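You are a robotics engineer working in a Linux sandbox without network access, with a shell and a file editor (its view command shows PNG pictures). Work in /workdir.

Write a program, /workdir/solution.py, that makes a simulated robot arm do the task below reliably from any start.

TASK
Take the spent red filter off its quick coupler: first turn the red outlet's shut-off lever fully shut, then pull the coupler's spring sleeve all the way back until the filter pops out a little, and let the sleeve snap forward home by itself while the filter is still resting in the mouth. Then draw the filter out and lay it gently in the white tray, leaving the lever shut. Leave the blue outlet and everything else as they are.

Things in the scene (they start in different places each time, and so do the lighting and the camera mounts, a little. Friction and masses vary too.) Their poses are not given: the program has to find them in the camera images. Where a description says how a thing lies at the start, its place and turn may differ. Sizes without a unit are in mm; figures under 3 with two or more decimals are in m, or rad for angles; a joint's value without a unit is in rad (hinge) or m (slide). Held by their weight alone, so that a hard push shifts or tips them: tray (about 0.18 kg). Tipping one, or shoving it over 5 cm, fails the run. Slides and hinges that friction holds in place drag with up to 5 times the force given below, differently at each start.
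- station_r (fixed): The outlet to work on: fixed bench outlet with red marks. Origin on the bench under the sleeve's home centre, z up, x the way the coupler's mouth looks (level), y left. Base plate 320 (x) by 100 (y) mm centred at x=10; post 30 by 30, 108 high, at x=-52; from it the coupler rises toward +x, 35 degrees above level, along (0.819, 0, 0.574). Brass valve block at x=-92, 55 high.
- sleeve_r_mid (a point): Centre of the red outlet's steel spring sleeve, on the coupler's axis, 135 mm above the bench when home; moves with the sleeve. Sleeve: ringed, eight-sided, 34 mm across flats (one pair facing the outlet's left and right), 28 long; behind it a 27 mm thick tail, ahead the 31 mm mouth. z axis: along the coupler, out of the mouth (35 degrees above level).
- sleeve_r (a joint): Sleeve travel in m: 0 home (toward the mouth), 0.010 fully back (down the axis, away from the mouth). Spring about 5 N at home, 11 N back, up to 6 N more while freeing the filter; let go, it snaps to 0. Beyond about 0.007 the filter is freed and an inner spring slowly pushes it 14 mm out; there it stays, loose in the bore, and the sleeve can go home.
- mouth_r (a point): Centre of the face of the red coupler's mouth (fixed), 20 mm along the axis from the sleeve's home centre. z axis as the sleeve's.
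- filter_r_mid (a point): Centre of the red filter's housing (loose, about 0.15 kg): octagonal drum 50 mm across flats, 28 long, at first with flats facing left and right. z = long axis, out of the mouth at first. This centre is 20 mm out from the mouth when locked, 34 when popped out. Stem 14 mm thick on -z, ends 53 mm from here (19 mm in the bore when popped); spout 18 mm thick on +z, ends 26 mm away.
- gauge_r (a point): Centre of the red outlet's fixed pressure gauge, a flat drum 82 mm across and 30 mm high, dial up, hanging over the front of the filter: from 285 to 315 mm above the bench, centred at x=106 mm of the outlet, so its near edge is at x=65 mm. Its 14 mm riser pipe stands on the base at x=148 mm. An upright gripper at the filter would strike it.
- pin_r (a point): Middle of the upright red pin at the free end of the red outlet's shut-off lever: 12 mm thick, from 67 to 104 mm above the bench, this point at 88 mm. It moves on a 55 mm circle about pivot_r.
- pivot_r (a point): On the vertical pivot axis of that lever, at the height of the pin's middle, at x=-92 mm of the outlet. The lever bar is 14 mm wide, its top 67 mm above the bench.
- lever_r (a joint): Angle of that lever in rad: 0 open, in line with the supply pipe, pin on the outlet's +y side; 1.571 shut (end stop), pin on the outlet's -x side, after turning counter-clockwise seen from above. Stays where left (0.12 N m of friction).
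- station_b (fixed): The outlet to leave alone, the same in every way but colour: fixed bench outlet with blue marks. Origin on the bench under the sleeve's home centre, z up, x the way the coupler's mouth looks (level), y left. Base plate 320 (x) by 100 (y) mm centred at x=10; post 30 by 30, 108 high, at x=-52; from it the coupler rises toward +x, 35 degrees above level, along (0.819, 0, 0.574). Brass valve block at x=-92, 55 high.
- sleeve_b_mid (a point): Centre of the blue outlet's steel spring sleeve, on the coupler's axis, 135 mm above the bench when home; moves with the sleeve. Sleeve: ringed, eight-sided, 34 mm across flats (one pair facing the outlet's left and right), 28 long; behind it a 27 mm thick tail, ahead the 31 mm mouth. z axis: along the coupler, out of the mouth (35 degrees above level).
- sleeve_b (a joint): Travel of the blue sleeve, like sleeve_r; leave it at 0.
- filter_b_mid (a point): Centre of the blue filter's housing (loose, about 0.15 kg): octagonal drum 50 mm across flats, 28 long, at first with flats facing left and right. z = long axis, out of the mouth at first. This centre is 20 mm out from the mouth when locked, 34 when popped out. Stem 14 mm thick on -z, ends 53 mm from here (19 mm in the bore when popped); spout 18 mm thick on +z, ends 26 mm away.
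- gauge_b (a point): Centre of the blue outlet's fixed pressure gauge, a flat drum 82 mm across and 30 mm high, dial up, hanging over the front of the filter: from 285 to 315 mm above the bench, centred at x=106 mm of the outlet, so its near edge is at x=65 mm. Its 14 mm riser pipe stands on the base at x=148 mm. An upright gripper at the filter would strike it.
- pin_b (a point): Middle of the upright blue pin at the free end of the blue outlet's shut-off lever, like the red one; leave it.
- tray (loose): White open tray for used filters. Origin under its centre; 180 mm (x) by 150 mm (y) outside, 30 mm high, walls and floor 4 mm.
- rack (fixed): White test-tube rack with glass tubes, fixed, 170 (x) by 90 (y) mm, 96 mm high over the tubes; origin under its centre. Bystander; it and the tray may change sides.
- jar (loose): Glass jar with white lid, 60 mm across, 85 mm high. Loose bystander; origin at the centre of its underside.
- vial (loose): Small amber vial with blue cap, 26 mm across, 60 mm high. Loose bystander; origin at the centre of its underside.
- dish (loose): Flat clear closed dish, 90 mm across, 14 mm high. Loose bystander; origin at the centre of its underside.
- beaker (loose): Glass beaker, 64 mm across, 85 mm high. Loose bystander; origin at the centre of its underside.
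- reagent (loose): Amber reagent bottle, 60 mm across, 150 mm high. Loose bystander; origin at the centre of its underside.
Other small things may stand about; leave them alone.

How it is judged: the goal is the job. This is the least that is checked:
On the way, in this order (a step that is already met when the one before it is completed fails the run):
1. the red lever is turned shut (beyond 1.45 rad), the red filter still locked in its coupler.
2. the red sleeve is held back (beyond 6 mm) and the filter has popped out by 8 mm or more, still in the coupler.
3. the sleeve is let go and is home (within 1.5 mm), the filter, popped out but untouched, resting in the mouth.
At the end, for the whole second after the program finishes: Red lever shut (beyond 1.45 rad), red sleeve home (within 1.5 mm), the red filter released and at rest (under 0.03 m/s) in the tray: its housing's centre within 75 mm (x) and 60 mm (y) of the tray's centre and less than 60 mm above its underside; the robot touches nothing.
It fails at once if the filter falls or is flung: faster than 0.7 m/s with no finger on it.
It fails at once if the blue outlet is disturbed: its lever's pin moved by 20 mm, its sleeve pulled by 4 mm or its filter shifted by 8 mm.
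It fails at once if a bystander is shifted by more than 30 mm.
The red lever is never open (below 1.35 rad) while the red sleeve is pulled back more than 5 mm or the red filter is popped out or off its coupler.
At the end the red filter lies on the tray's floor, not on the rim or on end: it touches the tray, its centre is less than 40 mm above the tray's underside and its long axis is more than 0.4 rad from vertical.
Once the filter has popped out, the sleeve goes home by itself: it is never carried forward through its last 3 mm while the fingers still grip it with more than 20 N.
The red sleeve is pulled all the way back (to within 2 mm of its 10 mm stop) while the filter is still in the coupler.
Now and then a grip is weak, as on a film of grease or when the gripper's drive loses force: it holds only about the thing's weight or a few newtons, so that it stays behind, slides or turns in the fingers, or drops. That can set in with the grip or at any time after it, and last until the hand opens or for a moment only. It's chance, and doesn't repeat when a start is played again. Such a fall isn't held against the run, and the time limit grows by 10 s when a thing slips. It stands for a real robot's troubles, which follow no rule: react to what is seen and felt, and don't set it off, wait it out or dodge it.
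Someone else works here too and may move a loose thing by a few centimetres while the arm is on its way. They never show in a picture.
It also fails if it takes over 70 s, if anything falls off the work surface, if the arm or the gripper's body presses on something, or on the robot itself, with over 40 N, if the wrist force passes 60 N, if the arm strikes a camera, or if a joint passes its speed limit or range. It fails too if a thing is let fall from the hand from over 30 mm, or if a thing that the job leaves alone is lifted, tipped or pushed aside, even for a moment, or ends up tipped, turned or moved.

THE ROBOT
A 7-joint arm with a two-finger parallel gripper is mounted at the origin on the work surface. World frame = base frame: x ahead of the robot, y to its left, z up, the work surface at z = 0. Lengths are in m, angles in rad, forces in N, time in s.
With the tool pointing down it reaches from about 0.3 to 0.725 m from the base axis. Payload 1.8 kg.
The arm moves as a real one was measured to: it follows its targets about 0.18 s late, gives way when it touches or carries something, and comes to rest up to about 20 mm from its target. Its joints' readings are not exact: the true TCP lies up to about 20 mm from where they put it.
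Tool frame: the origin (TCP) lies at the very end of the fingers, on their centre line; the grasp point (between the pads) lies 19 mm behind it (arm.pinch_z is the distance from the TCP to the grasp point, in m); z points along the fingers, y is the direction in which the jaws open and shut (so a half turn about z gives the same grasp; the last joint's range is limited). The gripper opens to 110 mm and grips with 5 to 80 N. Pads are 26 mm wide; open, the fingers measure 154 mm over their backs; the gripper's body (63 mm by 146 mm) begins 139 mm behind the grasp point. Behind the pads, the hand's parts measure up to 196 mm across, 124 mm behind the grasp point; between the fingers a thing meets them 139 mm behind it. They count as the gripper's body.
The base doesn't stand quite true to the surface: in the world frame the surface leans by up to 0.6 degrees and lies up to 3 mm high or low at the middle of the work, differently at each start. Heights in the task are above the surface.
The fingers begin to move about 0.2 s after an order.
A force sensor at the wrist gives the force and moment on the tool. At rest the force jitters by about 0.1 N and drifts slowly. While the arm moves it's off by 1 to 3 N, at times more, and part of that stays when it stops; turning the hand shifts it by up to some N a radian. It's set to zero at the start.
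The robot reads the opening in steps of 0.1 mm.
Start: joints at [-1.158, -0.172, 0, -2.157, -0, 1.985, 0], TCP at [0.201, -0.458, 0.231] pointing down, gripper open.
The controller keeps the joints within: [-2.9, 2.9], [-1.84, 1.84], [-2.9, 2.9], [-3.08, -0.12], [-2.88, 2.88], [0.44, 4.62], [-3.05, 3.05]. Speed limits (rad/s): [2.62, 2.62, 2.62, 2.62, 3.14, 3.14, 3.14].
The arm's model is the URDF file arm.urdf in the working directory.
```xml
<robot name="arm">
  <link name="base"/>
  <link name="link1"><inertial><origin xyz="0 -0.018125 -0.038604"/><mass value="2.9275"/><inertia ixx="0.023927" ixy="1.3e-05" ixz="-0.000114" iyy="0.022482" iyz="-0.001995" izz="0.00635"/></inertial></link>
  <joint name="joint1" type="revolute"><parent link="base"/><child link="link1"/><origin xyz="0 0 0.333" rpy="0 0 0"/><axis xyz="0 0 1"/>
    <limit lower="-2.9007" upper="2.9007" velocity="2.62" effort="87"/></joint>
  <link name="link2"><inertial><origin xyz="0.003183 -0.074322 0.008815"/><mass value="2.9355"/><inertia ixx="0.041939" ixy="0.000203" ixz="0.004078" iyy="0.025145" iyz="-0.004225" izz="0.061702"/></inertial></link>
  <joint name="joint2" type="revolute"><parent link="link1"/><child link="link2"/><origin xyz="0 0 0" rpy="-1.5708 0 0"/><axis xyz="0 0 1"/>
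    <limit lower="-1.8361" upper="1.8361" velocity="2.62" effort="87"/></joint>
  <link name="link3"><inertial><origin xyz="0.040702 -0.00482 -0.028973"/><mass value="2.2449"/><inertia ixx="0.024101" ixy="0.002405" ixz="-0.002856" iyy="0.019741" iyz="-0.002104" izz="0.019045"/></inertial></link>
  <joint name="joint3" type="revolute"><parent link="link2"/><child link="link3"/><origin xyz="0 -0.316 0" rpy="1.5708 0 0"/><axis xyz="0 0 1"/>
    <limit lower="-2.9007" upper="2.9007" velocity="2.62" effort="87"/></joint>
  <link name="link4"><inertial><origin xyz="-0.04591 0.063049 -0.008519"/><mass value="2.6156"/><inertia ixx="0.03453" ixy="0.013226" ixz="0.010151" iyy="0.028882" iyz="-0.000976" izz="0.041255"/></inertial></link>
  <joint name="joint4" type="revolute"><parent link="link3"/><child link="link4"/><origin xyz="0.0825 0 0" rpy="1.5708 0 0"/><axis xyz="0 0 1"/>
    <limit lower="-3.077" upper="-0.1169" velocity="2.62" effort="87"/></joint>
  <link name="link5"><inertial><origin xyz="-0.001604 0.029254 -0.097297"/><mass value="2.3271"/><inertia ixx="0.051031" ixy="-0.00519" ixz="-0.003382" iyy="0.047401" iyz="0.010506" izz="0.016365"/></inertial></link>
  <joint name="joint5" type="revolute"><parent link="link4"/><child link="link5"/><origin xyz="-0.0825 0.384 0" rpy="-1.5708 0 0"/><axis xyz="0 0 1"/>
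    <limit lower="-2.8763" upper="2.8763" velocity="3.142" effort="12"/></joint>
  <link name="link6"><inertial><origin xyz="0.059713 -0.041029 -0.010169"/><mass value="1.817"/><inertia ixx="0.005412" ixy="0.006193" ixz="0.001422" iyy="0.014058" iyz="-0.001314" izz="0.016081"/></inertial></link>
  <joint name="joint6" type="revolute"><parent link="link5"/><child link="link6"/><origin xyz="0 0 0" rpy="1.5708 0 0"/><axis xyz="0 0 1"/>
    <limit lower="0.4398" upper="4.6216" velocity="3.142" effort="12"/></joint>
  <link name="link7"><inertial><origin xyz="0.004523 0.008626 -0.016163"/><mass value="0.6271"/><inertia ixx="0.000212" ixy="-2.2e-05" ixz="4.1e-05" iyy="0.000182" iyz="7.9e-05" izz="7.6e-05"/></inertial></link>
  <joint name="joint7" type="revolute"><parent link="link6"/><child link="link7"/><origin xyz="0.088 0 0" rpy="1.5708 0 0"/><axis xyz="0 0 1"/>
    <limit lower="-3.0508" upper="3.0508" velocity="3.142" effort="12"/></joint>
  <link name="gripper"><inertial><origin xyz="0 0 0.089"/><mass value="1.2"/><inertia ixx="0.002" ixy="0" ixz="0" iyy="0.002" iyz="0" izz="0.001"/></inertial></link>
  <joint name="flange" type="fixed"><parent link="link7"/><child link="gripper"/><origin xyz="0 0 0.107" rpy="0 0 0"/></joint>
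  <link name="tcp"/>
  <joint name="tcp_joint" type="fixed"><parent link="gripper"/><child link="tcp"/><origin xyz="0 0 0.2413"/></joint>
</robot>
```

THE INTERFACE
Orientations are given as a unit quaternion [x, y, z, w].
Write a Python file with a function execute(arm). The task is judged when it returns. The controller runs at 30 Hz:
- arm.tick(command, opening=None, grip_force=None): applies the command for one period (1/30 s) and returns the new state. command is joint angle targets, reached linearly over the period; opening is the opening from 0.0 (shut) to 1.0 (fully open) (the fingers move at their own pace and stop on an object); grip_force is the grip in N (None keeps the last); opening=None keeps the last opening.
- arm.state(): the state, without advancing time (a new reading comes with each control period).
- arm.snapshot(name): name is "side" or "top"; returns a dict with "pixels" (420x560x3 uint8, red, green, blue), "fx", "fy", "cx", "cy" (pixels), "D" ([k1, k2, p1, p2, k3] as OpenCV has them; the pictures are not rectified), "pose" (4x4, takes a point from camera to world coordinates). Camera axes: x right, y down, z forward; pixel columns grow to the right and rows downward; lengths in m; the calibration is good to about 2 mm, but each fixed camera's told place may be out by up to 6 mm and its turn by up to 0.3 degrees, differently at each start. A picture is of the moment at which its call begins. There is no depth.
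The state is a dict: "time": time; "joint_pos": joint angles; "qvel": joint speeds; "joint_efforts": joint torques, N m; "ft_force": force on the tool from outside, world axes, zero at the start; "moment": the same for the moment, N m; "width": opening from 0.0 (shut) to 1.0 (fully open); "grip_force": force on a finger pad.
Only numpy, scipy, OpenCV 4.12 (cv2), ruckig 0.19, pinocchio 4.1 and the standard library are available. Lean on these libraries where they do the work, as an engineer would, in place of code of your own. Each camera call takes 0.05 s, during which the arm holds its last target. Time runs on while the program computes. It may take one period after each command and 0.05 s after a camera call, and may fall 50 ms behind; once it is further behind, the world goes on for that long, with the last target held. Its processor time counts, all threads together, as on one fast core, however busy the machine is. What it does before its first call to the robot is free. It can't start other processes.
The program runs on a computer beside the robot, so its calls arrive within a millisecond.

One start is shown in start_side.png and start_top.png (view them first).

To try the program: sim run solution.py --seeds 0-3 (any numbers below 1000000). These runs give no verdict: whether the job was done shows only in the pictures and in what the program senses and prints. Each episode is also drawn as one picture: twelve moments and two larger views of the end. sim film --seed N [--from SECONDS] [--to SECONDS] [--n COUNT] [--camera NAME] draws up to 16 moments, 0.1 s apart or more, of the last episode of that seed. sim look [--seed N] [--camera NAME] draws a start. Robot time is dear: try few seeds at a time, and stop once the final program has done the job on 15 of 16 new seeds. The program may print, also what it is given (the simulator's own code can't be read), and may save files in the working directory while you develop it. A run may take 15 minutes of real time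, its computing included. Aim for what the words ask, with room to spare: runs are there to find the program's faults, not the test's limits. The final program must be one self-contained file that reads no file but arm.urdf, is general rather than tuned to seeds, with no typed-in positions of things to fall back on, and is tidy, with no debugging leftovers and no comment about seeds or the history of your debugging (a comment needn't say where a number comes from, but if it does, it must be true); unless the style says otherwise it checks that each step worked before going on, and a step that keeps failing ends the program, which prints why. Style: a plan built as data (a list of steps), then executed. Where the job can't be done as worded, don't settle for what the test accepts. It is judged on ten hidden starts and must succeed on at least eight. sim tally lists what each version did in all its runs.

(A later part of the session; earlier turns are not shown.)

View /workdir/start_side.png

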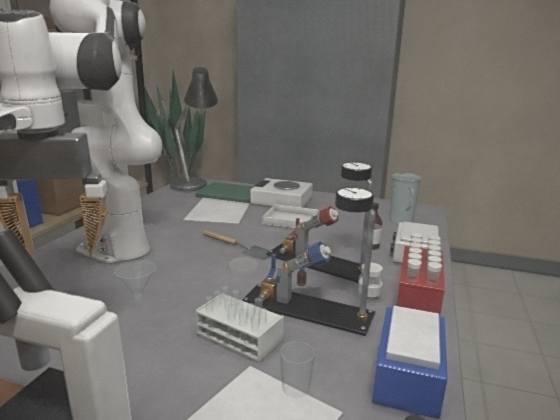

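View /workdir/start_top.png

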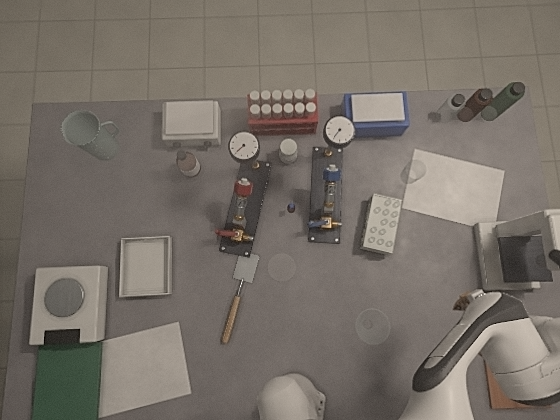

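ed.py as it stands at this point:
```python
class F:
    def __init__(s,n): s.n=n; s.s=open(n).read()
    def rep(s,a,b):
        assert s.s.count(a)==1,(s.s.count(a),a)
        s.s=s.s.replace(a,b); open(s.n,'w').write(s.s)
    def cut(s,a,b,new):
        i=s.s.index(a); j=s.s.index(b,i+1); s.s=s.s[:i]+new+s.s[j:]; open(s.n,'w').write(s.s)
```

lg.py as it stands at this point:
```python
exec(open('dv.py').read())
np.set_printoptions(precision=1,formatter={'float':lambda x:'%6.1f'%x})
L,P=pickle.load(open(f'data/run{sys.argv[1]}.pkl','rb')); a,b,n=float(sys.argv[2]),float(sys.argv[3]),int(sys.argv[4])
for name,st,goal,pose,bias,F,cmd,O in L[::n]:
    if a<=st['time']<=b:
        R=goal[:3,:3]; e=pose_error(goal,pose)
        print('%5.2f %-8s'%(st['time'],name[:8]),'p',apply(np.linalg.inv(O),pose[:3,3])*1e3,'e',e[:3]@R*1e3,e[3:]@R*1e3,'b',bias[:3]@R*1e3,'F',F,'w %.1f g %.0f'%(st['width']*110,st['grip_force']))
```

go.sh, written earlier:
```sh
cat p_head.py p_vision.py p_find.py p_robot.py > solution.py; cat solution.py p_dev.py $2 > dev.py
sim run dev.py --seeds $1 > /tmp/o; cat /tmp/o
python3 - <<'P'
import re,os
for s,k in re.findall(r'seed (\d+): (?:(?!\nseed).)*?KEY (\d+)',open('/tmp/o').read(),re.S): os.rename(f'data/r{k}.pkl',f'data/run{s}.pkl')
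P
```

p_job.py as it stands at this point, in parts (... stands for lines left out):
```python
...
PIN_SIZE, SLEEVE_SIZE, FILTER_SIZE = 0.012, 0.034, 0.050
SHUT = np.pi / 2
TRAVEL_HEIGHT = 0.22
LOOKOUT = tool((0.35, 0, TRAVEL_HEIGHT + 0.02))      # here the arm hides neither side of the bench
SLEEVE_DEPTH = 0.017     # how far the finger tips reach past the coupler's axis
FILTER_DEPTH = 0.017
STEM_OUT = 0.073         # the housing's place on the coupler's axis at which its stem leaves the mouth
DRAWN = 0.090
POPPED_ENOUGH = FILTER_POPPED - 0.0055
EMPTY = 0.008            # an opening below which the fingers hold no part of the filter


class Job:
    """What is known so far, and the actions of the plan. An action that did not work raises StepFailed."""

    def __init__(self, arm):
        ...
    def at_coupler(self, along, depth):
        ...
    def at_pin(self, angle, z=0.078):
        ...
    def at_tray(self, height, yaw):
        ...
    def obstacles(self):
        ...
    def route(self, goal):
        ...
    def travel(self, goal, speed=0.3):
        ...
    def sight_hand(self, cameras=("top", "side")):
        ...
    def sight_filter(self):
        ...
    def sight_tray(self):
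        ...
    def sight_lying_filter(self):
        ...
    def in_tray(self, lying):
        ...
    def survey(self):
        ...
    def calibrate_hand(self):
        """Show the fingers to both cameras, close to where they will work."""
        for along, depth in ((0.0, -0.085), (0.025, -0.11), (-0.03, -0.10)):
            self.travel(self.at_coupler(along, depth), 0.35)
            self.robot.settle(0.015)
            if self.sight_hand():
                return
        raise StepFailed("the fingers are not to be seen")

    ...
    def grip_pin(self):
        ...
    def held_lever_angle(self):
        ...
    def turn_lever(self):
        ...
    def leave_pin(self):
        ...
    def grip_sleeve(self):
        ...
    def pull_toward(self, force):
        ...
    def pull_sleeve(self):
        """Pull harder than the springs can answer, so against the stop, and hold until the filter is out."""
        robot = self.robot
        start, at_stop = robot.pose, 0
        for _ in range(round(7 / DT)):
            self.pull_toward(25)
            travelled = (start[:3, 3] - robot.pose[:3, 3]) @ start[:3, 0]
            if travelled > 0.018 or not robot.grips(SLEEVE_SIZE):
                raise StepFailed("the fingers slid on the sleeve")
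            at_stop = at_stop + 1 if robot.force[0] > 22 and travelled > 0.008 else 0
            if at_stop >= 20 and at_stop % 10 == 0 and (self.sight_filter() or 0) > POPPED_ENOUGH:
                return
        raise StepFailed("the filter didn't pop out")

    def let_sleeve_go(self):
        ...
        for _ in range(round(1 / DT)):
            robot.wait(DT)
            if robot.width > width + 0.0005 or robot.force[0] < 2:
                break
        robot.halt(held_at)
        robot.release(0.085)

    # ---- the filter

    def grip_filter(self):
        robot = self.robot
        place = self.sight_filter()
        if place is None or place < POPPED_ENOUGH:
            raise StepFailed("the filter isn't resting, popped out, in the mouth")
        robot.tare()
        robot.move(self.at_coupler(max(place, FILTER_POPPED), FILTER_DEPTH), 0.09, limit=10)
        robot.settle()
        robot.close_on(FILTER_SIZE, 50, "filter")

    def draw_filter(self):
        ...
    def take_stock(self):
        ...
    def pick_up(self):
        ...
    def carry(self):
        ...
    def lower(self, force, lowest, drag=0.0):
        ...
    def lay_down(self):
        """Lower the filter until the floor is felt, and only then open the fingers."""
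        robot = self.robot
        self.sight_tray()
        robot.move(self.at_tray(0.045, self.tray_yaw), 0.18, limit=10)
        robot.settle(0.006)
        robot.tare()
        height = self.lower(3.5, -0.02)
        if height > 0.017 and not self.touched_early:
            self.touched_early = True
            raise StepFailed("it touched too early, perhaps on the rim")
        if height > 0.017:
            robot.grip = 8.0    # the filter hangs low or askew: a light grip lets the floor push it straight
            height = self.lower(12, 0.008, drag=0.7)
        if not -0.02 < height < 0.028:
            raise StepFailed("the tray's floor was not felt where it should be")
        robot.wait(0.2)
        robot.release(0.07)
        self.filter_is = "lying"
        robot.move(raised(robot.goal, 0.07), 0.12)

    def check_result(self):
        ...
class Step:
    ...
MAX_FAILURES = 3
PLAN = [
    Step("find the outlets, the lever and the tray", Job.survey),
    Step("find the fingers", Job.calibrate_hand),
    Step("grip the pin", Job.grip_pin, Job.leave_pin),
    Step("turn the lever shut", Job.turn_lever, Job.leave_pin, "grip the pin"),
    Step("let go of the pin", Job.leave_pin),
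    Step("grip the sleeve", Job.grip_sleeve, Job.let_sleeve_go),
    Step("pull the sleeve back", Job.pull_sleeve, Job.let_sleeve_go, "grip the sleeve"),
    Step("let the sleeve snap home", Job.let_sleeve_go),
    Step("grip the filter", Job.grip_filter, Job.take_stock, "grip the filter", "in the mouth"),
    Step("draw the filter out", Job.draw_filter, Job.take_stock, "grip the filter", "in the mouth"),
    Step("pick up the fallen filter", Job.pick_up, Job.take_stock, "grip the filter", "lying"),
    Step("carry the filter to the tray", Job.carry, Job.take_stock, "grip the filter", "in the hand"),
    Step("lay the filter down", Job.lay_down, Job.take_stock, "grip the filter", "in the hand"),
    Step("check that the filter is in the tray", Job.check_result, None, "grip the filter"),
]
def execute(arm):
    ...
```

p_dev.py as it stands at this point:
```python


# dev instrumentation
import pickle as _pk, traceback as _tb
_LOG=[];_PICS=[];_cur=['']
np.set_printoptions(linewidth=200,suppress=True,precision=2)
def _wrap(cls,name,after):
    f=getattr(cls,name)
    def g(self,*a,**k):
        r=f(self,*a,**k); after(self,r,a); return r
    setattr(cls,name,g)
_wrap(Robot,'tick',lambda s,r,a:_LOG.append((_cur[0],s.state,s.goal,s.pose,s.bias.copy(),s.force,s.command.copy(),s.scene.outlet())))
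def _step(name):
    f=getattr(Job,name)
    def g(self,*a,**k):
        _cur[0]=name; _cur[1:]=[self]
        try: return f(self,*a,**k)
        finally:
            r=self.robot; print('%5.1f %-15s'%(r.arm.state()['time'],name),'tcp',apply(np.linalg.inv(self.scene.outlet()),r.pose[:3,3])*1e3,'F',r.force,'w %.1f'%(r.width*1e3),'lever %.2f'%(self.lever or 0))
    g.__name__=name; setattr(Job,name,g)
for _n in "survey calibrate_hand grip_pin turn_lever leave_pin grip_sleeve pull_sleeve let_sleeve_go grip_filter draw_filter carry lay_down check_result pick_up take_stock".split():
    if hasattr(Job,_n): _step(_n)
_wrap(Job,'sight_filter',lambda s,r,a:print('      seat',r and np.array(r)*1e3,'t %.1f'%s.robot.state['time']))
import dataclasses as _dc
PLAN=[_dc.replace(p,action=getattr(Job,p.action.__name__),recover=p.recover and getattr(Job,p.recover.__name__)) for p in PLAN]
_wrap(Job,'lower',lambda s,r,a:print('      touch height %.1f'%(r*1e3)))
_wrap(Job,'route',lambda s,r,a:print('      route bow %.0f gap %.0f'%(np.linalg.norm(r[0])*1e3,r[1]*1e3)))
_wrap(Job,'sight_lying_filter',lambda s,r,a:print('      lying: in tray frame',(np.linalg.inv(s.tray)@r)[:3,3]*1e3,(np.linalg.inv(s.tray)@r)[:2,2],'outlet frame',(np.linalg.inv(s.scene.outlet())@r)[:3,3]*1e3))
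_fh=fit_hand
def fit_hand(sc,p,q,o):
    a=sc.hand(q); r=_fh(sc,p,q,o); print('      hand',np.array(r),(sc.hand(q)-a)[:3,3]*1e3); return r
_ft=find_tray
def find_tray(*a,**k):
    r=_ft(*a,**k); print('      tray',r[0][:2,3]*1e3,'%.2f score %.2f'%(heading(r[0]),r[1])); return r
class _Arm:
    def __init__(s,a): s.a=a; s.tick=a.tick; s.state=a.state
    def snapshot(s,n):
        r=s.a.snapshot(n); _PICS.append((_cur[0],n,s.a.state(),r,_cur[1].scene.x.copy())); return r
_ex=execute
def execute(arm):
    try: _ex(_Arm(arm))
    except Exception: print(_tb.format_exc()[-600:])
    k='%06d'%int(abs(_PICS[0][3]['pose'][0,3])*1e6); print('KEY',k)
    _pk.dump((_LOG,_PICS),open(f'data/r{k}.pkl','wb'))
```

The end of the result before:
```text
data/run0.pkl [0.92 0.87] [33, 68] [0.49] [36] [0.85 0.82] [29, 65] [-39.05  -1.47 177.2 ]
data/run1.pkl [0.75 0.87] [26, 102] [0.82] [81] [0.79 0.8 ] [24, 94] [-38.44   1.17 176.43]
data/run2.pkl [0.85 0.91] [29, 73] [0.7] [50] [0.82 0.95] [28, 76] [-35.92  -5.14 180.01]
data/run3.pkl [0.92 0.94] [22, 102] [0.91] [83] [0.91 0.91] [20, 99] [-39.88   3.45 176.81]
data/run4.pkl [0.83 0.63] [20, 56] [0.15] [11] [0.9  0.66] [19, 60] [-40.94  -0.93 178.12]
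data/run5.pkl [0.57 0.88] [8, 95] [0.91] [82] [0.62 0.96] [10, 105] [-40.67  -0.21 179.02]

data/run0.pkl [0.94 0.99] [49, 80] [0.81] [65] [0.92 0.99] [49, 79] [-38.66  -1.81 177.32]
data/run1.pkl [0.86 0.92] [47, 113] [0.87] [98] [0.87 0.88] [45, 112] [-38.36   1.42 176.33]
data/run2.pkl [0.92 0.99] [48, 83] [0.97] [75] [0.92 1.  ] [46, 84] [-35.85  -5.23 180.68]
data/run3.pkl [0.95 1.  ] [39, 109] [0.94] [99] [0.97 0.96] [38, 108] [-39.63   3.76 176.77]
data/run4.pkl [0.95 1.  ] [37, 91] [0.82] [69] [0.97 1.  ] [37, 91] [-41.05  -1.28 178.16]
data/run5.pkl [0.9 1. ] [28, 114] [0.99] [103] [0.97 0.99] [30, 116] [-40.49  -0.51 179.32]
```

```bash
cd /workdir; python3 - <<'E'
from ed import F
f=F('p_job.py')
f.cut('        for along, depth in ((0.0, -0.085)','        raise StepFailed("the fingers are not','''        for along, depth, lean in ((0.0, -0.085, 0.0), (0.025, -0.085, 0.2), (-0.02, -0.12, 0.1)):
            pose = self.at_coupler(along, depth) @ frame(rotvec=(0, lean, 0))
            if self.route(pose)[1] > 0.005:
                self.travel(pose, 0.35)
                self.robot.settle(0.015)
                if self.sight_hand():
                    return
''')
f.rep("POPPED_ENOUGH = FILTER_POPPED - 0.0055\n","")
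f.rep("(self.sight_filter() or 0) > POPPED_ENOUGH:","(self.sight_filter() or 0) > FILTER_POPPED - 0.006:")
f.rep('''    # ---- the filter
''','''    def check_popped(self):
        if (self.sight_filter() or 0) < (FILTER_LOCKED + FILTER_POPPED) / 2 - 0.002:
            raise StepFailed("the filter isn't resting, popped out, in the mouth")

    # ---- the filter
''')
f.rep('''        if place is None or place < POPPED_ENOUGH:
            raise StepFailed("the filter isn't resting, popped out, in the mouth")
''','''        if place is None:
            raise StepFailed("the filter isn't in the mouth")
''')
f.rep('''    Step("grip the filter", Job''','''    Step("see that the filter has popped out", Job.check_popped, None, "grip the sleeve"),
    Step("grip the filter", Job''')
f.s=f.s.replace("height > 0.017","height > 0.018"); f.rep("    # ---- the filter\n","    # ---- the filter\n")
f=F('p_dev.py'); f.rep("r and np.array(r)*1e3","r and round(r*1e3)")
E
python3 -c "
exec(open('/workdir/dv.py').read()); print(tool((0,0,0),0,.6)[:3,2],(tool((0,0,0),0,.6)@frame(rotvec=(0,.2,0)))[:3,2])"; bash go.sh 6-13 | grep -v -e route -e drawn -e KEY -e leave_pin -e calibrate -e survey
```

```text
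[ 0.56 -0.   -0.83] [ 0.72 -0.   -0.7 ]
seed 6: ran (44.4 s, 3.9 s of it while the program computed)
  peaks (forces smoothed over 0.04 s; joint_speed as a share of its limit): {'wrist_N': 23.42, 'joint_speed': 0.6}
  printed:
          tray [ 533.62 -328.96] 0.23 score 0.76
          hand [0.91 0.85] [ -7.15   5.92 -10.12]
          hand [0.93] [-0.76 -3.35 -0.22]
     10.6 grip_pin        tcp [-98.33  53.1   75.98] F [ 0.59  2.07 -2.15] w 9.3 lever 0.12
     14.1 turn_lever      tcp [-149.33   -2.41   75.96] F [-2.81 -1.35 -3.03] w 9.3 lever 1.62
          hand [0.97 1.  ] [ 0.27 -0.46  0.12]
     21.8 grip_sleeve     tcp [  7.23   0.45 119.99] F [0.56 0.27 1.11] w 31.3 lever 1.62
          seat 55 t 24.3
     24.5 pull_sleeve     tcp [ -0.86  -0.54 114.17] F [23.46  1.44 -0.38] w 31.3 lever 1.62
     25.8 let_sleeve_go   tcp [ -4.93  -2.79 105.79] F [ 0.1  -0.01  0.27] w 85.0 lever 1.62
          seat 55 t 25.8
          seat 55 t 25.8
     28.6 grip_filter     tcp [ 54.66  -0.5  151.22] F [-0.22 -0.23 -0.79] w 47.5 lever 1.62
          seat 91 t 30.3
     31.2 draw_filter     tcp [ 66.83  -4.9  226.07] F [-0.32  0.46  0.37] w 47.5 lever 1.62
          tray [ 535.57 -328.51] 0.23 score 0.89
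          tray [ 535.98 -330.52] 0.20 score 0.68
     34.5 carry           tcp [-237.12 -373.5   206.38] F [-0.44 -0.82 -0.25] w 47.5 lever 1.62
          tray [ 535.56 -328.51] 0.23 score 0.49
          tray [ 536.38 -332.43] 0.20 score 0.68
          touch height 5.0
     39.8 lay_down        tcp [-236.38 -372.8    74.68] F [-0.29  0.04 -1.69] w 70.0 lever 1.62
          tray [ 535.92 -330.48] 0.23 score 0.80
          tray [ 536.38 -332.43] 0.20 score 0.83
          lying: in tray frame [16.95  2.02 25.01] [1.   0.03] outlet frame [-236.84 -365.49   25.01]
     43.0 check_result    tcp [-619.18 -337.22  226.48] F [ 0.04 -0.97 -1.21] w 70.0 lever 1.62
    Done: the lever is shut and the red filter lies in the tray.
seed 7: ran (65.1 s, 3.9 s of it while the program computed)
  peaks (forces smoothed over 0.04 s; joint_speed as a share of its limit): {'wrist_N': 24.58, 'joint_speed': 0.61}
  printed:
          tray [520.19 258.31] -0.17 score 0.98
          hand [0.97 1.  ] [ -7.6   -0.39 -10.03]
          hand [0.97] [-1.55  0.12  0.74]
      8.7 grip_pin        tcp [-100.5    55.09   75.55] F [ 0.08  0.62 -1.23] w 9.3 lever 0.16
     12.2 turn_lever      tcp [-150.19   -3.34   74.93] F [ 0.37 -0.4  -1.31] w 9.3 lever 1.63
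          hand [1.   0.97] [ 0.22  0.26 -0.25]
     19.6 grip_sleeve     tcp [  7.    -2.05 119.83] F [-0.25  0.67 -0.43] w 31.3 lever 1.63
          seat 53 t 22.7
     22.8 pull_sleeve     tcp [ -0.23  -3.46 114.18] F [23.97  5.98  0.24] w 31.4 lever 1.63
     24.4 let_sleeve_go   tcp [ -5.77  -4.16 103.61] F [ 0.07 -0.01 -0.12] w 85.0 lever 1.63
          seat 53 t 24.4
          seat 53 t 24.4
     29.0 grip_filter     tcp [ 50.91  -1.07 153.39] F [-0.02 -0.09 -0.06] w 0.4 lever 1.63
    Could not grip the filter: the fingers closed to 0 mm, not on the filter.
          seat None t 31.1
     31.2 take_stock      tcp [ -6.45  -1.29 206.79] F [-0.05  0.13 -0.51] w 85.0 lever 1.63
          tray [519.85 256.33] -0.17 score 0.88
          tray [524.81 261.56] -0.17 score 0.42
          lying: in tray frame [ 233.03 -347.39   25.  ] [ 0.36 -0.93] outlet frame [98.43 93.5  25.  ]
          hand [0.55] [ 1.79 -0.4  -3.42]
     40.7 pick_up         tcp [ 83.94 116.84 152.93] F [-0.05  0.71 -0.75] w 75.0 lever 1.63
    Could not pick up the fallen filter: the hand met something on its way.
     41.7 take_stock      tcp [ 80.73 119.11 168.48] F [ 0.02  0.05 -0.07] w 84.8 lever 1.63
          tray [523.79 255.64] -0.17 score 0.98
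          tray [528.75 260.88] -0.17 score 0.42
          lying: in tray frame [ 230.76 -348.6    24.98] [ 0.28 -0.96] outlet frame [97.29 92.56 24.98]
          hand [0.43] [ 1.4  -0.87 -2.81]
     52.0 pick_up         tcp [ 87.75 116.51 152.92] F [ 0.1  -0.07 -1.61] w 75.0 lever 1.63
    Could not pick up the fallen filter: the hand met something on its way.
     53.0 take_stock      tcp [ 84.82 119.27 168.15] F [-0.12 -0.07  0.23] w 84.8 lever 1.63
          tray [523.78 255.64] -0.17 score 0.98
          tray [528.03 257.04] -0.15 score 0.42
          lying: in tray frame [ 230.77 -348.59   24.98] [ 0.28 -0.96] outlet frame [97.29 92.56 24.98]
          hand [0.43] [ 1.1  -0.91 -2.21]
     62.8 pick_up         tcp [ 87.76 116.58 152.87] F [-0.42 -1.06 -1.26] w 75.0 lever 1.63
    Could not pick up the fallen filter: the hand met something on its way.
     63.8 take_stock      tcp [ 84.84 119.31 168.13] F [-0.05 -0.31 -0.01] w 84.8 lever 1.63
    Giving up: 'pick up the fallen filter' failed 3 times.
seed 8: ran (46.34 s, 3.11 s of it while the program computed)
  peaks (forces smoothed over 0.04 s; joint_speed as a share of its limit): {'wrist_N': 24.42, 'joint_speed': 0.62}; upsets: ['tray was moved 16 mm at 7.6 s']
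  printed:
          tray [384.64 283.2 ] 0.23 score 0.90
          hand [0.92 0.89] [-4.42 -5.62 -8.41]
          hand [0.97] [-0.1   0.75  0.07]
      9.4 grip_pin        tcp [-95.58  55.53  75.67] F [ 0.18  0.5  -1.22] w 9.3 lever 0.06
     13.2 turn_lever      tcp [-150.85   -2.24   75.63] F [ 0.91  0.28 -1.65] w 9.3 lever 1.61
          hand [0.95 0.98] [0.13 0.57 0.27]
     20.6 grip_sleeve     tcp [  7.1   -0.68 119.57] F [0.07 0.74 1.15] w 31.3 lever 1.61
          seat 53 t 23.5
     23.6 pull_sleeve     tcp [ -1.02  -2.39 113.33] F [24.18  0.01 -0.57] w 31.3 lever 1.61
     25.4 let_sleeve_go   tcp [ -7.22  -3.62 103.73] F [-0.2   0.23 -0.04] w 85.0 lever 1.61
          seat 53 t 25.4
          seat 53 t 25.4
     30.0 grip_filter     tcp [ 51.92  -1.18 153.01] F [-0.16  0.23 -0.32] w 47.5 lever 1.61
          seat 88 t 31.7
     32.8 draw_filter     tcp [ 64.17  -1.22 228.07] F [-0.44  0.72  0.89] w 47.5 lever 1.61
          tray [393.6  297.61] 0.23 score 0.81
          tray [399.12 291.09] 0.25 score 0.40
     35.7 carry           tcp [-122.2   198.58  208.12] F [-0.49 -0.7   1.04] w 47.5 lever 1.61
          tray [396.01 296.12] 0.23 score 0.70
          tray [397.18 290.18] 0.20 score 0.43
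          touch height 7.0
     41.0 lay_down        tcp [-116.34  195.97   75.09] F [ 0.36 -0.08 -2.28] w 70.0 lever 1.61
          tray [395.55 298.06] 0.23 score 0.87
          tray [398.41 294.62] 0.23 score 0.57
          lying: in tray frame [14.27  1.74 25.  ] [1.   0.01] outlet frame [-122.17  196.06   25.  ]
     45.0 check_result    tcp [-436.8  -541.68  220.35] F [-0.16  0.82 -1.51] w 70.0 lever 1.61
    Done: the lever is shut and the red filter lies in the tray.
seed 9: ran (42.8 s, 2.83 s of it while the program computed)
  peaks (forces smoothed over 0.04 s; joint_speed as a share of its limit): {'wrist_N': 23.19, 'joint_speed': 0.61}; upsets: ['tray was moved 22 mm at 32.1 s']
  printed:
          tray [ 484.89 -423.26] -0.15 score 0.86
          hand [0.87 0.9 ] [-3.29  6.53 -8.73]
          hand [0.8] [ 0.34 -3.61 -0.45]
      8.4 grip_pin        tcp [-110.79   52.2    75.85] F [ 0.06  0.57 -0.19] w 9.3 lever 0.34
     11.9 turn_lever      tcp [-149.52   -3.19   75.62] F [-3.64 -1.84 -4.05] w 9.3 lever 1.63
          hand [0.97 0.97] [0.33 0.94 0.05]
     19.9 grip_sleeve     tcp [  7.01  -1.38 120.01] F [1.27 0.75 3.86] w 31.3 lever 1.63
          seat 52 t 22.7
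     22.9 pull_sleeve     tcp [ -2.63  -2.13 112.66] F [23.02  1.19 -2.52] w 31.3 lever 1.63
     24.4 let_sleeve_go   tcp [ -7.44  -2.75 105.88] F [-0.1   0.06  0.02] w 85.0 lever 1.63
          seat 50 t 24.4
          seat 50 t 24.4
     27.2 grip_filter     tcp [ 53.64  -1.1  151.  ] F [-0.48 -0.58 -0.83] w 47.5 lever 1.63
          seat 88 t 29.0
     30.0 draw_filter     tcp [ 66.53  -2.95 225.81] F [-0.23 -0.92  0.15] w 47.5 lever 1.63
          tray [ 484.31 -427.22] -0.15 score 0.58
          tray [ 484.17 -429.22] -0.12 score 0.64
     33.4 carry           tcp [  -5.54 -220.04  212.55] F [-0.3   0.1   0.82] w 46.5 lever 1.63
          tray [ 464.91 -436.49] -0.15 score 0.41
          tray [ 466.85 -439.2 ] -0.12 score 0.74
          touch height 9.5
     38.8 lay_down        tcp [ -18.31 -232.5    78.91] F [ 0.76  0.13 -2.43] w 70.0 lever 1.63
          tray [ 465.11 -436.97] -0.12 score 0.90
          tray [ 466.85 -439.2 ] -0.12 score 0.73
          lying: in tray frame [19.06  0.81 24.99] [1.   0.04] outlet frame [ -20.75 -224.43   24.99]
     41.4 check_result    tcp [-309.48 -296.27  227.62] F [ 0.56 -0.31 -1.39] w 70.0 lever 1.63
    Done: the lever is shut and the red filter lies in the tray.
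seed 10: ran (40.5 s, 1.83 s of it while the program computed)
  peaks (forces smoothed over 0.04 s; joint_speed as a share of its limit): {'wrist_N': 23.81, 'joint_speed': 0.58}
  printed:
          tray [ 415.62 -383.22] -0.17 score 0.90
          hand [0.88 0.98] [-3.84 -2.99 -6.93]
          hand [0.81] [-1.64  1.75  0.32]
      8.7 grip_pin        tcp [-97.82  55.43  75.54] F [ 0.1   0.15 -1.36] w 9.3 lever 0.12
     11.9 turn_lever      tcp [-149.41   -2.95   75.44] F [ 1.92 -0.18 -1.24] w 9.3 lever 1.62
          hand [0.92 0.97] [ 0.44 -0.35 -0.15]
     17.5 grip_sleeve     tcp [  9.48  -1.53 117.58] F [-2.79  2.22 -5.36] w 31.3 lever 1.62
          seat 53 t 20.2
     20.3 pull_sleeve     tcp [  1.85  -1.15 111.99] F [23.74 -0.11  2.38] w 31.3 lever 1.62
     21.7 let_sleeve_go   tcp [ -3.4    2.68 102.16] F [-0.15  0.17  0.01] w 85.0 lever 1.62
          seat 53 t 21.7
          seat 48 t 21.7
     24.6 grip_filter     tcp [ 54.06  -1.15 151.28] F [-0.16 -0.05 -0.38] w 47.5 lever 1.62
          seat 85 t 26.3
     27.3 draw_filter     tcp [ 66.43   4.14 225.92] F [ 0.11 -0.75  0.71] w 47.5 lever 1.62
          tray [ 417.59 -383.56] -0.17 score 0.90
          tray [ 417.25 -385.53] -0.17 score 0.67
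     30.6 carry           tcp [ -67.02 -539.28  205.45] F [-0.61  0.7   0.52] w 47.5 lever 1.62
          tray [ 417.58 -383.55] -0.15 score 0.54
          tray [ 417.24 -385.52] -0.17 score 0.65
          touch height 6.9
     36.1 lay_down        tcp [ -69.11 -538.67   76.03] F [ 0.57  0.22 -2.91] w 70.0 lever 1.62
          tray [ 417.58 -383.55] -0.17 score 0.93
          tray [ 417.24 -385.52] -0.17 score 0.73
          lying: in tray frame [14.7   6.04 25.03] [1.   0.05] outlet frame [ -73.89 -526.6    25.03]
     39.0 check_result    tcp [-299.28 -638.85  229.63] F [-0.16  0.06 -1.85] w 70.0 lever 1.62
    Done: the lever is shut and the red filter lies in the tray.
seed 11: ran (42.09 s, 1.66 s of it while the program computed)
  peaks (forces smoothed over 0.04 s; joint_speed as a share of its limit): {'wrist_N': 23.74, 'joint_speed': 0.65}
  printed:
          tray [430.77 394.74] -0.25 score 0.88
          hand [0.92 0.92] [-4.73  6.63 -9.27]
          hand [0.8] [-4.98 -4.47  1.2 ]
      8.7 grip_pin        tcp [-96.24  54.52  75.81] F [ 0.33  1.52 -2.15] w 9.2 lever 0.08
     12.6 turn_lever      tcp [-153.     -4.21   75.71] F [-3.04 -3.1  -5.41] w 9.3 lever 1.65
          hand [1.  0.8] [ 0.07 -0.48  0.14]
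     18.4 grip_sleeve     tcp [  8.49  -0.89 119.23] F [-0.27  0.08 -0.4 ] w 31.3 lever 1.65
          seat 55 t 20.9
     21.0 pull_sleeve     tcp [  1.    -1.48 113.9 ] F [23.31 -0.72  4.13] w 31.3 lever 1.65
     22.6 let_sleeve_go   tcp [ -6.01  -4.49 104.15] F [ 0.17 -0.14  0.24] w 85.0 lever 1.65
          seat 54 t 22.6
          seat 54 t 22.6
     25.4 grip_filter     tcp [ 54.88  -0.81 150.78] F [-0.14  0.6  -0.07] w 47.5 lever 1.65
          seat 89 t 27.1
     28.1 draw_filter     tcp [ 65.78  -7.3  225.49] F [-0.79  0.19  0.27] w 47.5 lever 1.65
          tray [430.29 392.8 ] -0.25 score 0.86
          tray [427.95 391.28] -0.22 score 0.50
     31.5 carry           tcp [ 15.48 520.43 205.93] F [ 0.15 -0.14  0.24] w 47.5 lever 1.65
          tray [430.29 392.8 ] -0.25 score 0.75
          tray [427.02 387.38] -0.22 score 0.40
          touch height 5.4
     36.7 lay_down        tcp [ 12.95 518.74  74.43] F [ 0.26  0.17 -3.11] w 70.0 lever 1.65
          tray [430.29 392.8 ] -0.25 score 0.83
          tray [428.34 393.24] -0.22 score 0.52
          lying: in tray frame [ 4.71  2.45 25.  ] [1.   0.05] outlet frame [ -0.02 522.36  25.  ]
     40.7 check_result    tcp [-517.7  -210.42  220.51] F [ 0.02  0.22 -2.13] w 70.0 lever 1.65
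    Done: the lever is shut and the red filter lies in the tray.
seed 12: ran (43.87 s, 2.4 s of it while the program computed)
  peaks (forces smoothed over 0.04 s; joint_speed as a share of its limit): {'wrist_N': 24.25, 'joint_speed': 0.65}
  printed:
          tray [484.56 422.1 ] 0.10 score 0.92
          hand [0.97 0.99] [-7.29 -1.28 -8.41]
          hand [1.] [-2.55 -0.11  1.35]
      8.5 grip_pin        tcp [-108.36   53.09   75.67] F [ 0.    0.45 -1.02] w 9.4 lever 0.30
     12.0 turn_lever      tcp [-150.56   -3.91   74.67] F [ 1.53 -0.64 -1.05] w 9.4 lever 1.64
          hand [1. 1.] [-0.07  0.52 -0.71]
     19.2 grip_sleeve     tcp [  7.63  -2.95 119.64] F [ 0.61 -0.22  2.55] w 31.2 lever 1.64
          seat 55 t 22.1
     22.3 pull_sleeve     tcp [  1.13  -3.13 114.45] F [24.14 -0.01 -0.77] w 31.2 lever 1.64
     23.9 let_sleeve_go   tcp [ -4.77  -1.83 107.43] F [-0.12 -0.1   0.01] w 85.0 lever 1.64
          seat 55 t 23.9
          seat 55 t 23.9
     26.7 grip_filter     tcp [ 54.69  -0.91 151.2 ] F [-0.5   1.76 -0.44] w 47.6 lever 1.64
          seat 90 t 28.4
     29.4 draw_filter     tcp [ 66.44   4.29 225.68] F [ 0.01 -0.41  0.66] w 47.6 lever 1.64
          tray [484.56 422.1 ] 0.10 score 0.90
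          tray [444.64 432.43] 0.43 score 0.36
     32.8 carry           tcp [-334.45  505.36  207.15] F [-0.97 -0.18  0.19] w 47.6 lever 1.64
          tray [484.56 422.1 ] 0.10 score 0.86
          tray [448.06 426.06] 0.40 score 0.28
          touch height 7.0
     38.5 lay_down        tcp [-333.13  500.09   76.53] F [ 0.08 -0.46 -2.53] w 70.0 lever 1.64
          tray [484.56 422.1 ] 0.10 score 0.92
          tray [458.29 420.74] 0.20 score 0.30
          lying: in tray frame [13.5   5.55 25.  ] [ 1.   -0.07] outlet frame [-338.9  497.2   25. ]
     42.5 check_result    tcp [-119.36 -425.14  221.5 ] F [-0.25  0.12 -1.45] w 70.0 lever 1.64
    Done: the lever is shut and the red filter lies in the tray.
seed 13: ran (61.22 s, 2.22 s of it while the program computed)
  peaks (forces smoothed over 0.04 s; joint_speed as a share of its limit): {'wrist_N': 25.25, 'joint_speed': 0.62}
  printed:
          tray [533.53 347.35] -0.15 score 0.85
          hand [0.95 1.  ] [-5.35  0.51 -6.99]
          hand [0.97] [-1.28  0.74  0.51]
      8.4 grip_pin        tcp [-111.16   52.61   75.75] F [-0.12  0.55 -0.33] w 9.4 lever 0.34
     11.9 turn_lever      tcp [-149.19   -1.47   75.05] F [ 0.42 -0.09 -1.69] w 9.4 lever 1.60
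          hand [1.   0.94] [-0.17 -0.81 -0.5 ]
     19.1 grip_sleeve     tcp [  7.04  -2.73 119.66] F [0.26 0.56 2.62] w 31.2 lever 1.60
     26.1 pull_sleeve     tcp [  1.96  -2.73 115.54] F [25.11  0.74 -0.02] w 31.2 lever 1.60
    Could not pull the sleeve back: the filter didn't pop out.
     27.9 let_sleeve_go   tcp [ -3.99  -5.55 105.15] F [-0.19 -0.02  0.13] w 85.0 lever 1.60
          hand [0.97 0.91] [-0.04 -0.36 -0.65]
     35.2 grip_sleeve     tcp [  7.42  -3.03 120.18] F [0.51 0.77 3.32] w 31.3 lever 1.60
     42.2 pull_sleeve     tcp [  2.14  -2.96 115.99] F [24.97 -0.36  0.16] w 31.3 lever 1.60
    Could not pull the sleeve back: the filter didn't pop out.
     44.0 let_sleeve_go   tcp [ -3.92  -5.83 105.79] F [-0.19  0.08 -0.12] w 85.0 lever 1.60
          hand [0.91 0.91] [-0.03 -0.06 -0.29]
     51.1 grip_sleeve     tcp [  7.36  -3.15 120.18] F [0.44 0.51 3.21] w 31.3 lever 1.60
     58.1 pull_sleeve     tcp [  2.41  -2.93 116.29] F [25.11 -0.28  0.13] w 31.3 lever 1.60
    Could not pull the sleeve back: the filter didn't pop out.
     59.8 let_sleeve_go   tcp [ -3.62  -5.86 106.08] F [-0.3   0.24 -0.22] w 85.0 lever 1.60
    Giving up: 'pull the sleeve back' failed 3 times.
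8 run
```

```bash
cd /workdir; python3 lg.py 7 22.5 29 4; echo; python3 lg.py 13 18 23 5; sim film --seed 7 --from 22.6 --to 28.6 --n 16 --camera side;  sim film --seed 13 --from 18 --to 29 --n 12 --camera side
```

```text
22.51 pull_sle p [  -0.2   -3.5  114.2] e [-106.2   -3.5    0.1] [  16.5 -178.5  -97.0] b [   2.4    6.3    0.8] F [  23.5    6.2    0.0] w 31.4 g 60
22.64 pull_sle p [  -0.2   -3.5  114.2] e [-107.3   -3.5    0.1] [  17.0 -180.4  -97.0] b [   2.4    7.6    0.8] F [  23.8    6.0    0.2] w 31.4 g 60
22.93 let_slee p [  -0.2   -3.5  114.2] e [-101.6   -3.5    0.1] [  17.6 -182.6  -97.2] b [   2.4    8.7    0.8] F [  24.0    6.0    0.5] w 31.4 g 60
23.07 let_slee p [  -0.1   -3.4  114.3] e [ -93.8   -3.4    0.1] [  17.5 -182.9  -97.4] b [   2.4   10.0    0.8] F [  22.9    6.3    2.2] w 31.4 g 60
23.20 let_slee p [   0.1   -3.5  114.5] e [ -86.5   -3.5    0.2] [  17.5 -183.3  -97.6] b [   2.4   11.4    1.0] F [  19.7    6.9    2.8] w 31.4 g 60
23.33 let_slee p [   0.2   -3.4  114.6] e [ -81.2   -3.4    0.2] [  16.8 -181.3  -98.2] b [   2.4   12.9    1.7] F [  17.7    8.0    4.8] w 31.4 g 60
23.47 let_slee p [   0.2   -3.5  114.6] e [ -77.1   -3.5    0.2] [  14.3 -173.5 -100.5] b [   2.4   14.7    2.4] F [  15.9    8.3    3.6] w 31.4 g 60
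23.60 let_slee p [   0.1   -3.6  114.5] e [ -77.0   -3.6    0.2] [  11.3 -165.3 -103.2] b [   2.4   14.7    2.4] F [  15.2    7.4    2.6] w 31.5 g 60
23.73 let_slee p [  -9.5   -0.5  107.7] e [  12.0    1.7    2.0] [  -9.3   41.4  -22.3] b [   0.0    0.0    0.0] F [   4.2    1.2    0.5] w 45.7 g 0
23.87 let_slee p [ -26.1    8.3   91.9] e [  35.6    8.3    2.7] [ -20.2   83.9  -29.6] b [   0.0    0.0    0.0] F [  -4.4   -0.8   -1.6] w 81.2 g 0
24.00 let_slee p [ -10.8    3.4  100.0] e [  18.7    5.2   -2.4] [ -12.3   38.4  -16.6] b [   0.0    0.0    0.0] F [   0.3   -0.6    0.9] w 84.8 g 0
24.13 let_slee p [  -6.4   -1.1  103.5] e [  12.7    1.2   -3.2] [  -7.1   28.7  -14.6] b [   0.0    0.0    0.0] F [   0.5    0.3    0.3] w 85.0 g 0
24.27 let_slee p [  -5.7   -4.0  103.9] e [  11.6   -1.6   -3.5] [  -3.4   27.5  -15.0] b [   0.0    0.0    0.0] F [   0.3    0.1   -0.1] w 85.0 g 0
24.40 let_slee p [  -5.8   -4.2  103.6] e [  11.9   -1.8   -3.6] [  -2.7   27.8  -14.1] b [   0.0    0.0    0.0] F [   0.1   -0.0   -0.1] w 85.0 g 0
24.80 grip_fil p [  -5.9   -2.3  103.3] e [  13.2   -0.1   -3.6] [  -3.9   26.1  -11.5] b [   1.6   -0.1   -0.5] F [  -0.2   -0.1    0.0] w 85.0 g 0
24.93 grip_fil p [  -4.9   -3.1  104.1] e [  17.3   -1.5   -3.0] [  -1.7    9.2  -18.5] b [   3.2   -0.1   -1.0] F [  -0.5   -0.1    0.3] w 85.0 g 0
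25.07 grip_fil p [   0.8   -4.3  109.4] e [  20.6   -3.2   -2.1] [   5.0  -29.6  -27.2] b [   4.6   -0.1   -1.7] F [  -1.7    0.9    0.5] w 85.0 g 0
25.20 grip_fil p [   8.0   -3.4  119.1] e [  22.0   -2.7    1.3] [  14.0  -57.1  -34.5] b [   5.5   -0.2   -2.2] F [  -0.7   -0.1    0.0] w 85.0 g 0
25.33 grip_fil p [  14.9   -1.7  127.8] e [  24.5   -1.3    3.8] [  19.6  -77.8  -42.2] b [   6.2   -0.2   -2.3] F [   0.5   -0.1   -0.0] w 85.0 g 0
25.47 grip_fil p [  21.4    4.9  131.9] e [  29.3    5.0    2.8] [  16.5  -94.2  -51.9] b [   7.5    0.2   -2.1] F [   0.4    1.0    0.3] w 85.0 g 0
25.60 grip_fil p [  29.0   18.2  134.8] e [  28.7   18.2    0.3] [   7.8 -101.0  -57.2] b [   9.6    1.7   -2.1] F [  -0.1    0.2    0.5] w 85.0 g 0
25.73 grip_fil p [  35.7   22.8  137.0] e [  23.5   22.8   -1.8] [   9.8  -92.9  -58.1] b [  12.1    4.6   -2.2] F [  -4.3    6.3   -1.0] w 85.1 g 3
25.87 grip_fil p [  47.6   28.6  145.6] e [   9.0   28.6   -1.6] [   3.3  -89.7  -52.0] b [  15.3    7.8   -2.7] F [  -2.3    0.2    0.9] w 85.0 g 0
26.00 grip_fil p [  65.5   34.8  161.2] e [ -14.7   34.8    0.9] [  -3.2  -99.6  -40.0] b [  15.2   11.2   -2.8] F [  -0.1   -1.2    0.4] w 85.0 g 0
26.13 grip_fil p [  79.3   27.9  171.2] e [ -31.7   27.9    1.1] [  10.1  -95.6  -28.8] b [  11.9   14.5   -2.5] F [   1.0   -0.3    0.4] w 85.0 g 0
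26.27 grip_fil p [  86.7   13.8  174.6] e [ -39.7   13.8   -0.3] [  25.3  -75.2  -17.7] b [   8.6   17.8   -2.3] F [   0.1   -0.2    0.0] w 85.0 g 0
26.40 grip_fil p [  87.4   -1.6  172.0] e [ -38.8   -1.6   -2.8] [  31.6  -41.9   -5.7] b [   5.2   19.9   -2.6] F [   0.6   -0.6   -0.5] w 85.0 g 0
26.53 grip_fil p [  82.3  -14.6  164.5] e [ -30.3  -14.6   -6.0] [  23.8    0.2    7.6] b [   1.9   18.1   -3.7] F [   0.8    0.3    0.6] w 85.0 g 0
26.67 grip_fil p [  72.6  -21.9  154.4] e [ -16.6  -21.9   -8.8] [  -1.4   42.7   21.9] b [  -1.4   14.7   -5.6] F [   1.2    1.2   -0.3] w 85.0 g 0
26.80 grip_fil p [  65.4  -22.1  149.0] e [  -7.6  -22.1   -9.0] [ -15.8   57.4   29.3] b [  -4.5   11.4   -8.0] F [  -0.4    0.8    0.2] w 85.0 g 0
26.93 grip_fil p [  58.7  -16.4  146.3] e [  -0.6  -16.4   -7.4] [ -20.5   63.9   35.0] b [  -5.8    8.1  -10.3] F [   0.2    0.3    0.4] w 85.0 g 0
27.07 grip_fil p [  52.5  -10.1  145.9] e [   4.7  -10.1   -4.2] [ -25.0   67.0   40.7] b [  -5.4    4.8  -12.0] F [  -0.2    0.0    0.4] w 85.0 g 0
27.20 grip_fil p [  49.2   -5.9  147.8] e [   6.3   -5.9   -0.7] [ -24.1   62.1   36.0] b [  -3.9    2.6  -12.7] F [  -0.2    0.3    0.2] w 85.0 g 0
27.33 grip_fil p [  48.6   -3.6  150.3] e [   5.4   -3.6    1.7] [ -18.2   51.2   29.2] b [  -2.3    1.2  -12.7] F [  -0.1   -0.1    0.3] w 85.0 g 0
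27.47 grip_fil p [  49.1   -2.2  151.6] e [   4.3   -2.2    2.4] [ -12.6   40.2   22.6] b [  -0.9    0.4  -12.1] F [  -0.3   -0.2    0.1] w 85.0 g 0
27.60 grip_fil p [  49.7   -1.7  152.1] e [   3.5   -1.7    2.5] [  -8.1   31.2   17.1] b [   0.1   -0.1  -11.4] F [  -0.3   -0.0    0.2] w 85.0 g 0
27.73 grip_fil p [  50.3   -1.3  152.7] e [   2.7   -1.3    2.7] [  -4.9   23.8   12.7] b [   1.0   -0.5  -10.8] F [  -0.2    0.1    0.2] w 85.0 g 0
27.87 grip_fil p [  50.8   -0.9  153.2] e [   1.9   -0.9    2.8] [  -2.9   18.0    9.4] b [   1.2   -0.6  -10.6] F [   0.0   -0.0   -0.0] w 85.0 g 0
28.00 grip_fil p [  50.9   -0.6  153.4] e [   1.8   -0.6    2.9] [  -2.3   15.7    7.7] b [   1.2   -0.6  -10.6] F [  -0.2   -0.1    0.1] w 85.0 g 0
28.13 grip_fil p [  50.9   -0.7  153.4] e [   1.8   -0.7    2.9] [  -2.1   15.4    7.4] b [   1.2   -0.6  -10.6] F [  -0.1    0.0   -0.0] w 85.0 g 0
28.27 grip_fil p [  50.9   -0.9  153.4] e [   1.7   -0.9    2.9] [  -1.9   15.3    7.3] b [   1.2   -0.6  -10.6] F [   0.0    0.0   -0.1] w 59.2 g 0
28.40 grip_fil p [  50.9   -1.0  153.4] e [   1.7   -1.0    2.9] [  -1.8   15.3    7.3] b [   1.2   -0.6  -10.6] F [  -0.1    0.1   -0.0] w 9.5 g 0
28.53 grip_fil p [  50.9   -1.0  153.4] e [   1.7   -1.0    2.9] [  -1.8   15.3    7.3] b [   1.2   -0.6  -10.6] F [   0.0    0.1    0.0] w 0.6 g 0
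28.67 grip_fil p [  50.9   -1.0  153.4] e [   1.7   -1.0    2.9] [  -1.8   15.3    7.3] b [   1.2   -0.6  -10.6] F [  -0.1   -0.0   -0.0] w 0.4 g 0
28.80 grip_fil p [  50.9   -1.1  153.4] e [   1.7   -1.1    2.9] [  -1.8   15.3    7.3] b [   1.2   -0.6  -10.6] F [  -0.0    0.0   -0.0] w 0.4 g 0
28.93 grip_fil p [  50.9   -1.1  153.4] e [   1.7   -1.1    2.9] [  -1.7   15.3    7.3] b [   1.2   -0.6  -10.6] F [  -0.0   -0.0   -0.0] w 0.4 g 0

18.07 grip_sle p [   7.7    0.7  119.3] e [  -0.3    0.7   -0.3] [  -2.5    0.3   -1.5] b [   2.4   -3.9  -10.6] F [   0.1    0.2   -0.5] w 80.0 g 0
18.24 grip_sle p [   7.3    0.6  119.6] e [  -0.1    0.6    0.2] [  -2.4   -0.2   -1.5] b [   2.4   -3.9  -10.6] F [   0.0    0.0    0.2] w 80.0 g 0
18.41 grip_sle p [   7.1    0.6  119.6] e [   0.0    0.6    0.2] [  -2.4    0.0   -1.6] b [   2.4   -3.9  -10.6] F [  -0.1   -0.1    0.2] w 54.1 g 0
18.57 grip_sle p [   7.0   -2.6  119.6] e [   0.1   -2.6    0.4] [   0.1   -0.1   -3.6] b [   2.4   -3.4  -10.6] F [   2.2    1.6    5.0] w 32.7 g 8
18.74 grip_sle p [   7.0   -2.7  119.7] e [   0.0   -2.7    0.4] [   0.1   -0.0   -3.8] b [   2.4   -3.4  -10.6] F [   0.4    0.5    2.8] w 31.2 g 60
18.91 grip_sle p [   7.0   -2.7  119.7] e [   0.0   -2.7    0.4] [   0.2   -0.0   -3.8] b [   2.4   -3.4  -10.6] F [   0.2    0.6    2.7] w 31.2 g 60
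19.07 grip_sle p [   7.0   -2.7  119.7] e [   0.0   -2.7    0.4] [   0.2   -0.0   -3.8] b [   2.4   -3.4  -10.6] F [   0.2    0.6    2.6] w 31.2 g 60
19.24 pull_sle p [   7.0   -2.6  119.6] e [  -6.5   -2.6    0.4] [   0.1    0.1   -2.9] b [   2.4   -3.4  -10.3] F [   1.5    1.2    3.4] w 31.2 g 60
19.41 pull_sle p [   5.0   -2.9  118.3] e [ -12.5   -2.9    0.4] [   3.0   -1.8    5.0] b [   2.4   -3.4   -7.6] F [   7.1    1.2   14.1] w 31.2 g 60
19.57 pull_sle p [   2.4   -3.4  116.3] e [ -17.5   -3.4    0.3] [   7.5  -11.8    4.6] b [   2.4   -3.4   -3.4] F [   8.2    1.3   12.3] w 31.2 g 60
19.74 pull_sle p [   0.9   -3.8  115.1] e [ -24.0   -3.8    0.2] [  11.9  -27.8    4.3] b [   2.4   -3.4   -0.3] F [   9.7    1.2    9.0] w 31.2 g 60
19.91 pull_sle p [   0.2   -4.1  114.4] e [ -31.3   -4.1    0.0] [  12.3  -44.4    4.3] b [   2.4   -3.4    1.8] F [  10.4   -1.1    5.9] w 31.2 g 60
20.07 pull_sle p [   0.4   -4.0  114.6] e [ -39.9   -4.0    0.0] [  10.3  -59.7    4.1] b [   2.4   -3.4    3.4] F [  12.5   -0.7    6.0] w 31.2 g 60
20.24 pull_sle p [   0.7   -3.8  114.8] e [ -48.6   -3.8    0.0] [   7.1  -72.9    4.1] b [   2.4   -3.4    4.7] F [  14.3   -0.5    4.4] w 31.2 g 60
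20.41 pull_sle p [   1.0   -3.7  114.9] e [ -57.3   -3.7   -0.0] [   7.7  -88.3    4.2] b [   2.4   -3.4    5.4] F [  15.4   -0.1    0.0] w 31.2 g 60
20.57 pull_sle p [   1.3   -3.5  115.0] e [ -65.9   -3.5   -0.1] [   6.9 -101.7    4.1] b [   2.4   -3.4    5.1] F [  16.7   -0.1   -3.2] w 31.2 g 60
20.74 pull_sle p [   1.5   -3.3  115.2] e [ -74.2   -3.3   -0.1] [   6.5 -114.5    4.3] b [   2.4   -3.4    4.5] F [  17.4    0.5   -3.7] w 31.2 g 60
20.91 pull_sle p [   1.6   -3.2  115.2] e [ -81.7   -3.2   -0.1] [   5.4 -124.8    4.4] b [   2.4   -3.4    3.7] F [  18.4    0.1   -4.0] w 31.2 g 60
21.07 pull_sle p [   1.7   -3.0  115.3] e [ -87.7   -3.0   -0.1] [   6.7 -137.9    4.4] b [   2.4   -3.4    3.1] F [  20.2    0.1   -2.5] w 31.2 g 60
21.24 pull_sle p [   1.8   -3.0  115.4] e [ -92.0   -3.0   -0.1] [   8.0 -149.8    4.5] b [   2.4   -3.4    2.9] F [  21.5   -0.2   -1.6] w 31.2 g 60
21.41 pull_sle p [   1.8   -2.9  115.4] e [ -95.2   -2.9   -0.1] [   8.8 -158.7    4.6] b [   2.4   -3.4    2.9] F [  22.4   -0.0   -1.3] w 31.2 g 60
21.57 pull_sle p [   1.9   -2.9  115.5] e [ -97.6   -2.9   -0.1] [   9.3 -165.1    4.6] b [   2.4   -3.4    2.9] F [  23.2   -0.1   -0.8] w 31.2 g 60
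21.74 pull_sle p [   1.9   -2.9  115.5] e [ -99.3   -2.9   -0.1] [   9.5 -169.7    4.7] b [   2.4   -3.4    2.9] F [  23.6   -0.0   -0.5] w 31.2 g 60
21.91 pull_sle p [   1.9   -2.8  115.5] e [-100.4   -2.8   -0.1] [   9.7 -173.1    4.6] b [   2.4   -3.4    2.9] F [  24.0   -0.2   -0.4] w 31.2 g 60
22.07 pull_sle p [   1.9   -2.8  115.5] e [-101.2   -2.8   -0.1] [  10.0 -175.4    3.6] b [   2.4   -3.4    2.9] F [  24.3   -0.0   -0.3] w 31.2 g 60
22.24 pull_sle p [   1.9   -2.8  115.5] e [-101.8   -2.8   -0.1] [  10.3 -177.0    2.6] b [   2.4   -3.4    2.9] F [  24.6    0.0   -0.2] w 31.2 g 60
22.41 pull_sle p [   1.9   -2.8  115.5] e [-102.2   -2.8   -0.1] [  10.5 -178.1    1.9] b [   2.4   -3.4    2.9] F [  24.7    0.1   -0.2] w 31.2 g 60
22.57 pull_sle p [   1.9   -2.8  115.5] e [-102.5   -2.8   -0.1] [  10.6 -178.9    1.4] b [   2.4   -3.4    2.9] F [  24.7    0.2   -0.2] w 31.2 g 60
22.74 pull_sle p [   1.9   -2.8  115.5] e [-102.8   -2.8   -0.1] [  10.7 -179.5    1.1] b [   2.4   -3.4    2.9] F [  24.7    0.2   -0.1] w 31.2 g 60
22.91 pull_sle p [   2.0   -2.8  115.5] e [-103.0   -2.8   -0.1] [  10.9 -180.1    0.7] b [   2.4   -3.4    2.9] F [  24.9    0.3    0.0] w 31.2 g 60
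picture: /workdir/pics/part_0_7.png
picture: /workdir/pics/part_1_13.png
```

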